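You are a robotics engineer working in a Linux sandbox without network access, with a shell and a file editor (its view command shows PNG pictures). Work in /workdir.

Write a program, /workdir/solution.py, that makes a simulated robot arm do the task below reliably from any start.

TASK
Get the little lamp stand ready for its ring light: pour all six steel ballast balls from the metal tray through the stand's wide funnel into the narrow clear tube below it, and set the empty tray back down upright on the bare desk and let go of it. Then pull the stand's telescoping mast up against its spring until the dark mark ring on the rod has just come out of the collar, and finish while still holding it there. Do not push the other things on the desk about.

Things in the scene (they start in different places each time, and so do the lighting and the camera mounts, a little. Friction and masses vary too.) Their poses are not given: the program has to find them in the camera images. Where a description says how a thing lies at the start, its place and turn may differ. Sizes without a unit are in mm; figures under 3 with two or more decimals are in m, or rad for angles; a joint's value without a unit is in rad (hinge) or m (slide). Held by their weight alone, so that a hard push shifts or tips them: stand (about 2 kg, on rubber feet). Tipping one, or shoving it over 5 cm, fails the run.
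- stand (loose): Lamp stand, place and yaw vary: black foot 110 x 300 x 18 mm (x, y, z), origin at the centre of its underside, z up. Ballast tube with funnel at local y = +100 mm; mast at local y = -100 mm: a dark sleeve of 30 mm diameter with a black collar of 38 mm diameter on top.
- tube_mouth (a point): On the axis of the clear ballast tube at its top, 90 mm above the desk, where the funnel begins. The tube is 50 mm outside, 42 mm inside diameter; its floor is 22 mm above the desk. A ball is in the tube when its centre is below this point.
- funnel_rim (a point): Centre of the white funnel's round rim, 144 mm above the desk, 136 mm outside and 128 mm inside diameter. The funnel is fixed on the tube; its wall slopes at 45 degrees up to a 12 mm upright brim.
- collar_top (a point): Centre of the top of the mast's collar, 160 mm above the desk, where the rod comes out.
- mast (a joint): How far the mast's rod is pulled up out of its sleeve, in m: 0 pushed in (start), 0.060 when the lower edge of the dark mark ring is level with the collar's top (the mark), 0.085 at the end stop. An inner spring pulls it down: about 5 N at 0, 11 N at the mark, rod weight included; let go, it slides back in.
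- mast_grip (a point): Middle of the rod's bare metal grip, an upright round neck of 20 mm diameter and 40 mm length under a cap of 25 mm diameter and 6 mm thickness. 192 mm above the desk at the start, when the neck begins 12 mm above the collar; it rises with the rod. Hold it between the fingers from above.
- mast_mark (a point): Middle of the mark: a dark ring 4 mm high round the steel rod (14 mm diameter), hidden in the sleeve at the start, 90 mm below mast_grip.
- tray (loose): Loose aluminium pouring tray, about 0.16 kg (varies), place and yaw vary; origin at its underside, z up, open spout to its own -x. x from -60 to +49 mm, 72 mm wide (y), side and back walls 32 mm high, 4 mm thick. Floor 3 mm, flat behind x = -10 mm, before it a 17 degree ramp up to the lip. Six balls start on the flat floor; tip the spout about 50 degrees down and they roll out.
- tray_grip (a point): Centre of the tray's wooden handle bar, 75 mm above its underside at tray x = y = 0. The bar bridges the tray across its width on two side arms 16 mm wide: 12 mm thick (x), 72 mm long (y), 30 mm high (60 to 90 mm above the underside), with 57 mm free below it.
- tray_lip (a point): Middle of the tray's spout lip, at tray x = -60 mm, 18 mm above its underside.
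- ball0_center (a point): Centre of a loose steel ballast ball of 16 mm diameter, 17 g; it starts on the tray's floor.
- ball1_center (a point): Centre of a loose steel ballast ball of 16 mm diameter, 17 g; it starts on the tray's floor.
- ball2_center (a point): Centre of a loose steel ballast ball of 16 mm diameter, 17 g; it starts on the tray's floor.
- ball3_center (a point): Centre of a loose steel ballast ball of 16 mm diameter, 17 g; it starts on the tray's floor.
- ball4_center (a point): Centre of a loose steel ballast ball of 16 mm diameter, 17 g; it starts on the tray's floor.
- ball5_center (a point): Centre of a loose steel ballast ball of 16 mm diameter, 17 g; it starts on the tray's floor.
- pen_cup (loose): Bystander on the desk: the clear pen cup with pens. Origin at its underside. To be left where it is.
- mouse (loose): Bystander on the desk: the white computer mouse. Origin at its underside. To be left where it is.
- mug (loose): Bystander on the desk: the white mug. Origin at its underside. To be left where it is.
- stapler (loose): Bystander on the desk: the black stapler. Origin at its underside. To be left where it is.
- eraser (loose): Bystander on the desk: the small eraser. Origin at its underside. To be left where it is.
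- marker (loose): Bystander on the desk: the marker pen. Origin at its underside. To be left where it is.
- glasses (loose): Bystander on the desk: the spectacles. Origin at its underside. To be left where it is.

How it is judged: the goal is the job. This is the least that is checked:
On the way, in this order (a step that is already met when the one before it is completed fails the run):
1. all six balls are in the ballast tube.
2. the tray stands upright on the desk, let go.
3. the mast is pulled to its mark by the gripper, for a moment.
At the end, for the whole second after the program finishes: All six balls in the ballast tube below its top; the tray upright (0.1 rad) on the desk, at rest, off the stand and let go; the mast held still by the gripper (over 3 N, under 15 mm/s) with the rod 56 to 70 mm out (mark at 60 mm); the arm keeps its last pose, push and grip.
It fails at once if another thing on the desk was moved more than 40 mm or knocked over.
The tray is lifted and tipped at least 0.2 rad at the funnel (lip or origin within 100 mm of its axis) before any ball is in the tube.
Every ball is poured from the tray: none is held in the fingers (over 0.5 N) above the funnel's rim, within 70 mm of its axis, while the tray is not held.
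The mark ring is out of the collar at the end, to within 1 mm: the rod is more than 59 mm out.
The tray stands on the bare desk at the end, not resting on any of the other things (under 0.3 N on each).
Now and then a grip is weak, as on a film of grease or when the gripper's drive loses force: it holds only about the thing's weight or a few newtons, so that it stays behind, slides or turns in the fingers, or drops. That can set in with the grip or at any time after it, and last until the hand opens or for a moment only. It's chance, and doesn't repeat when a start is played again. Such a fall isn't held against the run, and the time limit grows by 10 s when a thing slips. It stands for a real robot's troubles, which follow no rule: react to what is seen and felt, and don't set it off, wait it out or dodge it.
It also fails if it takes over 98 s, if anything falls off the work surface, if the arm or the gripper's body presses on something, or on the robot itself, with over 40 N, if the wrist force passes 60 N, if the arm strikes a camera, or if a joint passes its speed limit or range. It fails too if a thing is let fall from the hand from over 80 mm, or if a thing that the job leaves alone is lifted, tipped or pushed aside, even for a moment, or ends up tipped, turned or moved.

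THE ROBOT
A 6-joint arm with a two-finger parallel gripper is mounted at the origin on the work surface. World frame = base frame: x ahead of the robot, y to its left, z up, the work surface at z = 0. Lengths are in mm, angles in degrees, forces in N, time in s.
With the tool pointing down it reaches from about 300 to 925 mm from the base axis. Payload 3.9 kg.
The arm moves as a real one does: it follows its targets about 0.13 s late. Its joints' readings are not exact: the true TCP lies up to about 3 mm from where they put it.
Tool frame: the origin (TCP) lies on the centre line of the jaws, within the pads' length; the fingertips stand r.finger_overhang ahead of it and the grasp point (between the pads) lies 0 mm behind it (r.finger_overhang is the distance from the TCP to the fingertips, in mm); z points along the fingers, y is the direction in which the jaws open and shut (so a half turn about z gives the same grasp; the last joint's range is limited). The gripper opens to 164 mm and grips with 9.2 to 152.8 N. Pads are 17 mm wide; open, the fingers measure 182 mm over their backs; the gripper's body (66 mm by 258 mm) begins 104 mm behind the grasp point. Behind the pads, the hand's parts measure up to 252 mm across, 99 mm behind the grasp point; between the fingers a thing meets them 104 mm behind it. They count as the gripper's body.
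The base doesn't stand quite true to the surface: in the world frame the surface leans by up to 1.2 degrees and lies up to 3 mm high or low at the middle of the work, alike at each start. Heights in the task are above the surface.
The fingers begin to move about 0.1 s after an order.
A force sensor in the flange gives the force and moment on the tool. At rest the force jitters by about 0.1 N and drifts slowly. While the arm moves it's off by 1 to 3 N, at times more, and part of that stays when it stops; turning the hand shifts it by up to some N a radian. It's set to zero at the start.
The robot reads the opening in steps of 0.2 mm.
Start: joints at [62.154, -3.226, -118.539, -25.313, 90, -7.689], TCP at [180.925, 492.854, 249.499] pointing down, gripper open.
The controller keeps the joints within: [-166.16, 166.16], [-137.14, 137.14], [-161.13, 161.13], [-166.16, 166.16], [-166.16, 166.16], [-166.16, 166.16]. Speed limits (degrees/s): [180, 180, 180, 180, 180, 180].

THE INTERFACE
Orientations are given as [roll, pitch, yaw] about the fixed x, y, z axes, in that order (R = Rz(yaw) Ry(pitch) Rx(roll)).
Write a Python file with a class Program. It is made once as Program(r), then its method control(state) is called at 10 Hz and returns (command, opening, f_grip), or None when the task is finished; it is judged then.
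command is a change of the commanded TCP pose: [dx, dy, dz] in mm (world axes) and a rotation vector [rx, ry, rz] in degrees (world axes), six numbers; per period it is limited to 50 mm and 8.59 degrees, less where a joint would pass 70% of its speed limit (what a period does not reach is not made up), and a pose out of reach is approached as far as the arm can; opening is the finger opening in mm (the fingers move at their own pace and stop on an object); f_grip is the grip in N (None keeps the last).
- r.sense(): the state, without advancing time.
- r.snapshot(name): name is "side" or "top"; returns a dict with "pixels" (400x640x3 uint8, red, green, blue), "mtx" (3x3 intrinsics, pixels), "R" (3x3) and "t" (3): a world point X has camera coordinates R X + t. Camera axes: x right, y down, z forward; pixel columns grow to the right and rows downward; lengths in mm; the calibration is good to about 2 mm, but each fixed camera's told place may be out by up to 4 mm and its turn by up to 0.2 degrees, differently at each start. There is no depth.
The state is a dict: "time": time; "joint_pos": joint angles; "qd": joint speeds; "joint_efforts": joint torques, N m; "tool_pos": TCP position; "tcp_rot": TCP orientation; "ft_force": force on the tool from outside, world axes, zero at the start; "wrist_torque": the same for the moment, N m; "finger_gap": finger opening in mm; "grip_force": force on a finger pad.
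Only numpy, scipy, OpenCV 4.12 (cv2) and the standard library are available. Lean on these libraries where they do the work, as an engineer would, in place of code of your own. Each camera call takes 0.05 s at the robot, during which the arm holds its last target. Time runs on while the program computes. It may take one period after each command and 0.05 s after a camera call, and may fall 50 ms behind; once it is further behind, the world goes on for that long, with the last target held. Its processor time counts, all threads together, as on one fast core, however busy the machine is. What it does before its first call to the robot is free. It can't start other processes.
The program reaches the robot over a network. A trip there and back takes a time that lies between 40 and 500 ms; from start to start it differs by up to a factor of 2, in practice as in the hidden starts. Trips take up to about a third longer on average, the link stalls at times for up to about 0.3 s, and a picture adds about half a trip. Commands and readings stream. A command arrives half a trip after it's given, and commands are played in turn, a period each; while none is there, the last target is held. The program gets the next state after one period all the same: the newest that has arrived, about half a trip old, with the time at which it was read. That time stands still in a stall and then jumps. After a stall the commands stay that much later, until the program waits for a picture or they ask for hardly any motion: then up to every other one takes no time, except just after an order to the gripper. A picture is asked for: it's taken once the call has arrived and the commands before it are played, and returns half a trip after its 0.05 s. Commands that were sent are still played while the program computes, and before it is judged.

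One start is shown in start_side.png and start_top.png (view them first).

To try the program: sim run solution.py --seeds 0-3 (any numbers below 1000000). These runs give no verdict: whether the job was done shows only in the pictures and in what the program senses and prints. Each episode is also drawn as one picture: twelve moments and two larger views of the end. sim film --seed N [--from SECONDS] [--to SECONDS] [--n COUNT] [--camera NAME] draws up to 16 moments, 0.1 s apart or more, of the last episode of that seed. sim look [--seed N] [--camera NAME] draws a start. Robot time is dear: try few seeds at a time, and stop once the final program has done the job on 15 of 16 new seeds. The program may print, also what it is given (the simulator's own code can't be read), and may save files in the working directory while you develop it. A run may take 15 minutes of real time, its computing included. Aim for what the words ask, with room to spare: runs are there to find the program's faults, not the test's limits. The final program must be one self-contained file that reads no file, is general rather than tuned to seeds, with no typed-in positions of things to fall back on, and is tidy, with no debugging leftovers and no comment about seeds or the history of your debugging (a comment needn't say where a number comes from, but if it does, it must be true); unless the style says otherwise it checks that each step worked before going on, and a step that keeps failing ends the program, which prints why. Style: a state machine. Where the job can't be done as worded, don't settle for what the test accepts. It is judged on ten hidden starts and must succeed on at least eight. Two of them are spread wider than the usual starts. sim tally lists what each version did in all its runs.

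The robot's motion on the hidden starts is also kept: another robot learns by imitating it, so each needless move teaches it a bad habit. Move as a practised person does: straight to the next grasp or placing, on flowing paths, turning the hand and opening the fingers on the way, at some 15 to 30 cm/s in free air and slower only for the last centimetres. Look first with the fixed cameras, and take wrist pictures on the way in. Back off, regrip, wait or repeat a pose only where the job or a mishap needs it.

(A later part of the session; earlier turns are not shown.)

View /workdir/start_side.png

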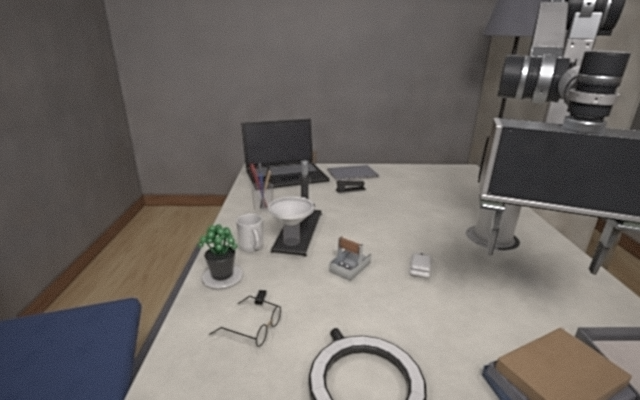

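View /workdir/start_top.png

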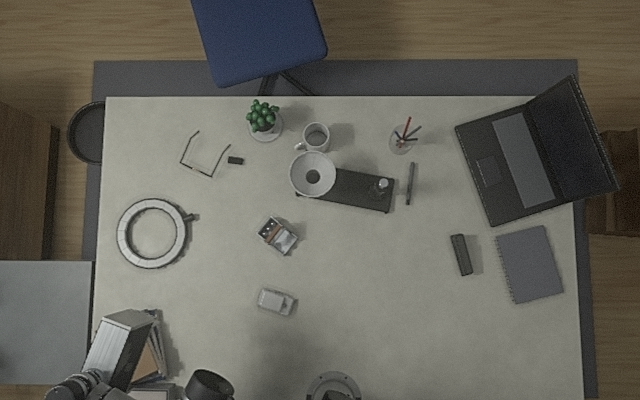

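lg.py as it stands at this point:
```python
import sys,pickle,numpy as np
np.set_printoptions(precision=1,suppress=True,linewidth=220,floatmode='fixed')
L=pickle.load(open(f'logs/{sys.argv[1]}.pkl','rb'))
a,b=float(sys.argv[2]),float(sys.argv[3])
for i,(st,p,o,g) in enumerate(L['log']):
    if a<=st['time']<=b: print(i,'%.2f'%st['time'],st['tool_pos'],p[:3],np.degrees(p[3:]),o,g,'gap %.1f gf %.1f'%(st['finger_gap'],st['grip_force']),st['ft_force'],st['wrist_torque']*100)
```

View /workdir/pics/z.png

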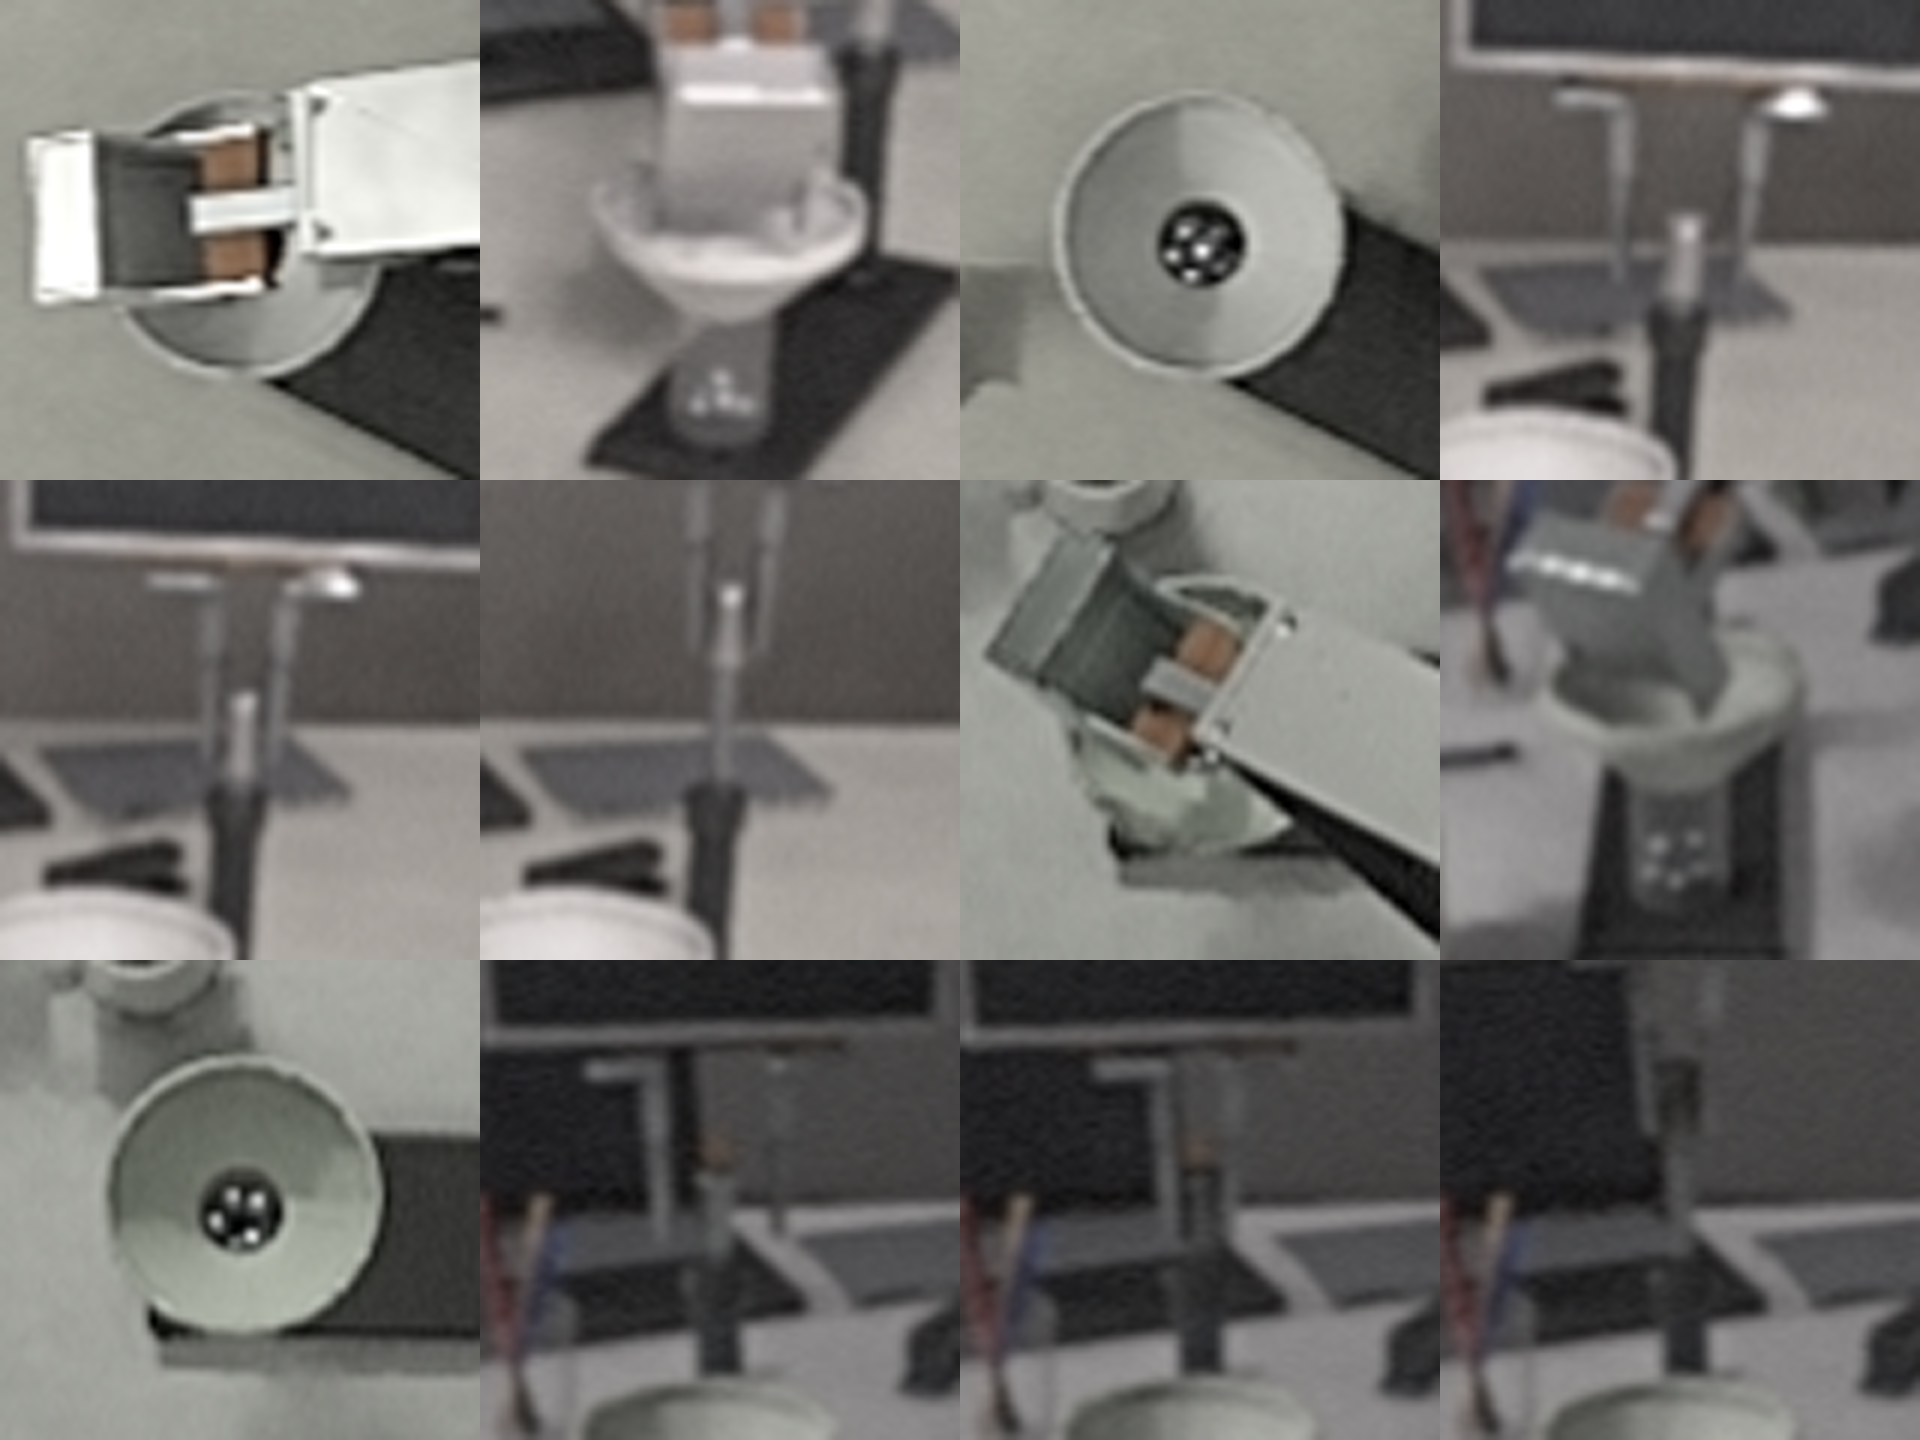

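```bash
cd /workdir; python3 lg.py a_9345 17 23 | cut -c1-170 | awk 'NR%2==0'; (cat solution.py; cat <<'E'
_P0=Program
class Program(_P0):
    def take_tray(s):
        s.opening=56.; s.grip=12.
        grip=on_desk(s.stand,MAST_GRIP); m=np.r_[grip,np.pi/2,0]
        yield from s.follow([(raised(m,70),290),(raised(m,22),100)])
        for h in (22,16,12,8,4,0,-4,-8):
            yield from s.follow([(raised(m,h),60)]); yield from s.hold(.2)
            f0=s.state['ft_force'].copy()
            s.opening=0; yield from s.hold(.8)
            print(h,s.state['finger_gap'],(s.state['ft_force']-f0).round(1))
            s.opening=38; yield from s.hold(.3)
        yield from s.follow([(raised(m,0),60)]); yield from s.hold(.4)
        f0=s.state['ft_force'].copy();s.opening=0; yield from s.hold(.6)
        for dx in list(np.arange(0,-4,-.25))+list(np.arange(-4,4,.25)):
            yield s.command(m+[dx,0,0,0,0])
            print('%.2f'%(s.state['tool_pos'][0]-m[0]),(s.state['ft_force']-f0).round(1),s.state['finger_gap'].__round__(1),end=' | ')
        return None
E
) > exp2.py; sim run exp2.py --seeds 0
```

View /workdir/pics/part_0_0.png

```text
165 17.48 [ 591.1 -160.6  193.7] [ 590.9 -160.9  193.2] [-90.5  -0.0] 0.0 12.0 gap 54.2 gf 0.0 [-8.0  8.0  0.6] [ -0.5  -0.1 -16.9]
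167 17.68 [ 591.3 -160.5  193.8] [ 590.9 -160.9  193.2] [-90.5  -0.0] 0.0 12.0 gap 27.8 gf 2.7 [-2.1  8.4  3.0] [   9.5 -142.5  -12.9]
169 17.88 [ 591.8 -160.5  194.2] [ 590.9 -160.9  193.2] [-90.5  -0.0] 0.0 12.0 gap 22.8 gf 11.9 [-1.9  8.5  3.4] [  11.4 -151.9  -10.3]
171 18.07 [ 591.8 -160.5  194.2] [ 590.9 -160.9  193.2] [-90.5  -0.0] 0.0 12.0 gap 22.8 gf 11.9 [-1.7  8.9  3.8] [  12.4 -153.0  -10.6]
173 18.27 [ 591.8 -160.6  194.2] [ 590.9 -160.9  193.3] [-90.5  -0.0] 0.0 12.0 gap 22.8 gf 11.9 [-1.6  8.6  3.5] [  12.3 -152.4  -11.1]
175 18.63 [ 591.8 -160.6  194.3] [ 590.9 -160.9  196.6] [-90.5  -0.0] 0.0 12.0 gap 22.8 gf 11.9 [-1.6  9.0  3.6] [  12.0 -153.6  -11.1]
177 18.83 [ 591.4 -160.4  194.4] [ 591.1 -161.0  207.3] [-90.5  -0.0] 0.0 12.0 gap 22.8 gf 11.9 [-2.9  7.2 -0.3] [ -23.6 -136.1  -11.2]
179 19.03 [ 589.9 -160.0  199.7] [ 591.2 -161.1  221.2] [-90.5  -0.0] 0.0 12.0 gap 22.8 gf 12.2 [-7.6  7.6 -6.8] [  8.3 -19.0 -24.1]
181 19.23 [ 590.4 -160.2  213.5] [ 591.4 -161.1  235.2] [-90.5  -0.0] 0.0 12.0 gap 22.8 gf 12.2 [-9.5  9.1 -8.3] [ 51.6  53.3 -24.8]
183 19.43 [ 591.1 -160.5  228.3] [ 591.5 -161.2  248.5] [-90.5  -0.0] 0.0 12.0 gap 22.8 gf 12.2 [-9.8  9.4 -9.4] [ 47.5  42.9 -22.7]
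185 19.63 [ 591.4 -160.7  242.3] [ 591.6 -161.2  256.1] [-90.5  -0.0] 0.0 12.0 gap 22.8 gf 12.2 [ -9.6   9.4 -10.9] [ 47.6  33.3 -22.9]
187 19.83 [ 591.7 -160.8  253.1] [ 591.6 -161.2  257.2] [-90.5  -0.0] 0.0 12.0 gap 22.8 gf 12.2 [ -8.8   9.0 -11.7] [ 45.2  27.0 -22.2]
189 20.03 [ 591.7 -160.8  257.1] [ 591.6 -161.2  257.2] [-90.5  -0.0] 0.0 12.0 gap 22.8 gf 12.2 [ -9.0   9.2 -11.8] [ 47.8  22.1 -21.7]
191 20.23 [ 591.7 -160.8  257.5] [ 591.6 -161.2  257.2] [-90.5  -0.0] 0.0 12.0 gap 22.8 gf 12.2 [ -8.9   9.6 -12.5] [ 48.0  22.8 -22.0]
193 20.43 [ 591.8 -160.8  257.6] [ 591.6 -161.2  257.2] [-90.5  -0.0] 0.0 12.0 gap 22.8 gf 12.2 [ -9.2   9.7 -12.5] [ 55.0  28.5 -21.8]
195 20.63 [ 591.8 -160.8  257.7] [ 591.6 -161.2  257.2] [-90.5  -0.0] 0.0 12.0 gap 22.8 gf 12.2 [ -8.8   9.4 -12.3] [ 53.7  24.0 -22.2]
197 20.83 [ 591.8 -160.9  257.7] [ 591.6 -161.2  257.2] [-90.5  -0.0] 0.0 12.0 gap 22.8 gf 12.2 [ -9.0   9.1 -12.2] [ 53.5  26.2 -21.0]
199 21.03 [ 591.8 -160.9  257.7] [ 591.6 -161.2  257.2] [-90.5  -0.0] 0.0 12.0 gap 22.8 gf 12.2 [ -9.2   9.5 -12.4] [ 53.7  26.2 -21.6]
seed 0: ran (27.97 s, 0.07 s of it while the program computed)
  peaks (forces smoothed over 0.04 s; joint_speed as a share of its limit): {'wrist_N': 20.36, 'joint_speed': 0.31}
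  printed:
      0.0 s  survey
      0.0 s  take_tray
    22 24.304 [-5.8  2.   6.3]
    16 24.304 [-6.7  1.2  6.4]
    12 23.869999999999997 [-6.3  1.5  5.9]
    8 23.436 [-6.9  0.8  5.4]
    4 23.436 [-6.2  1.3  5.6]
    0 23.436 [-6.6  0.4  4.8]
    -4 23.436 [-6.3  1.1  5.1]
    -8 23.436 [-5.6 -0.1  4.6]
    -0.02 [-3.8  0.8  2.4] 23.4 | -0.04 [-3.9  0.7  2.6] 23.4 | -0.03 [-3.8  0.7  2.5] 23.4 | -0.05 [-3.1  0.5  0.7] 23.4 | -0.14 [-2.   0.1 -2.7] 23.4 | -0.21 [-0.7  0.2 -5. ] 23.4 | -0.40 [ 2.  -0.4 -5.3] 23.4 | -0.56 [ 3.9 -0.1 -5.2] 23.4 | -0.76 [ 4.6  0.1 -4.6] 23.4 | -1.05 [ 4.1 -1.1 -5. ] 23.4 | -1.34 [ 5.1  0.7 -5.2] 23.4 | -1.62 [ 4.4 -0.3 -4.7] 23.4 | -1.89 [ 5.   0.5 -4.1] 23.4 | -2.19 [ 4.3  0.  -4.2] 23.4 | -2.41 [ 4.7  0.6 -4.8] 23.4 | -2.63 [ 5.1  1.3 -4.7] 23.4 | -2.91 [ 4.5  0.6 -4.5] 23.4 | -3.22 [ 4.6  0.9 -4.3] 23.4 | -3.51 [ 4.7  0.3 -4.4] 23.4 | -3.55 [ 4.7  0.4 -4. ] 23.4 | -3.59 [ 4.7  0.2 -3.9] 23.4 | -3.58 [ 4.9  0.1 -3.3] 23.4 | -3.52 [3.7 1.1 0.2] 23.4 | -3.26 [0.8 2.5 3. ] 23.4 | -3.05 [-2.3  3.   5.5] 23.4 | -2.84 [-4.8  2.8  6.8] 23.4 | -2.62 [-5.2  2.3  7.9] 23.4 | -2.40 [-5.9  2.2  8.5] 23.4 | -2.21 [-6.1  2.5  9. ] 23.4 | -2.00 [-6.9  1.9  9.5] 23.4 | -1.78 [-7.3  1.8 10.2] 23.4 | -1.52 [-7.5  1.5 10.6] 23.4 | -1.28 [-7.7  1.4 11.1] 23.4 | -1.05 [-8.   0.6 11.3] 23.4 | -0.78 [-8.2  0.5 11.8] 23.4 | -0.56 [-8.5  0.4 12. ] 23.4 | -0.34 [-8.5  0.2 12.6] 23.4 | -0.09 [-9.   0.  12.9] 23.4 | 0.15 [-9.1 -0.6 13.4] 23.4 | 0.39 [-10.   -0.4  14. ] 23.4 | 0.66 [-10.2  -1.   14.6] 23.4 | 0.86 [-10.4  -1.2  15. ] 23.4 | 1.12 [-10.4  -1.5  15.5] 23.4 | 1.35 [-10.8  -1.9  15.9] 23.4 | 1.59 [-11.   -2.4  15.1] 23.4 | 1.80 [-11.1  -3.   15.4] 23.4 | 2.06 [-11.3  -3.3  15.7] 23.4 | 2.34 [-11.9  -3.3  16.2] 23.4 | Done: balls poured, tray put back, mast held at its mark.
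seed 0 drawn, picture: /workdir/pics/film_37_0.png
1 run
```

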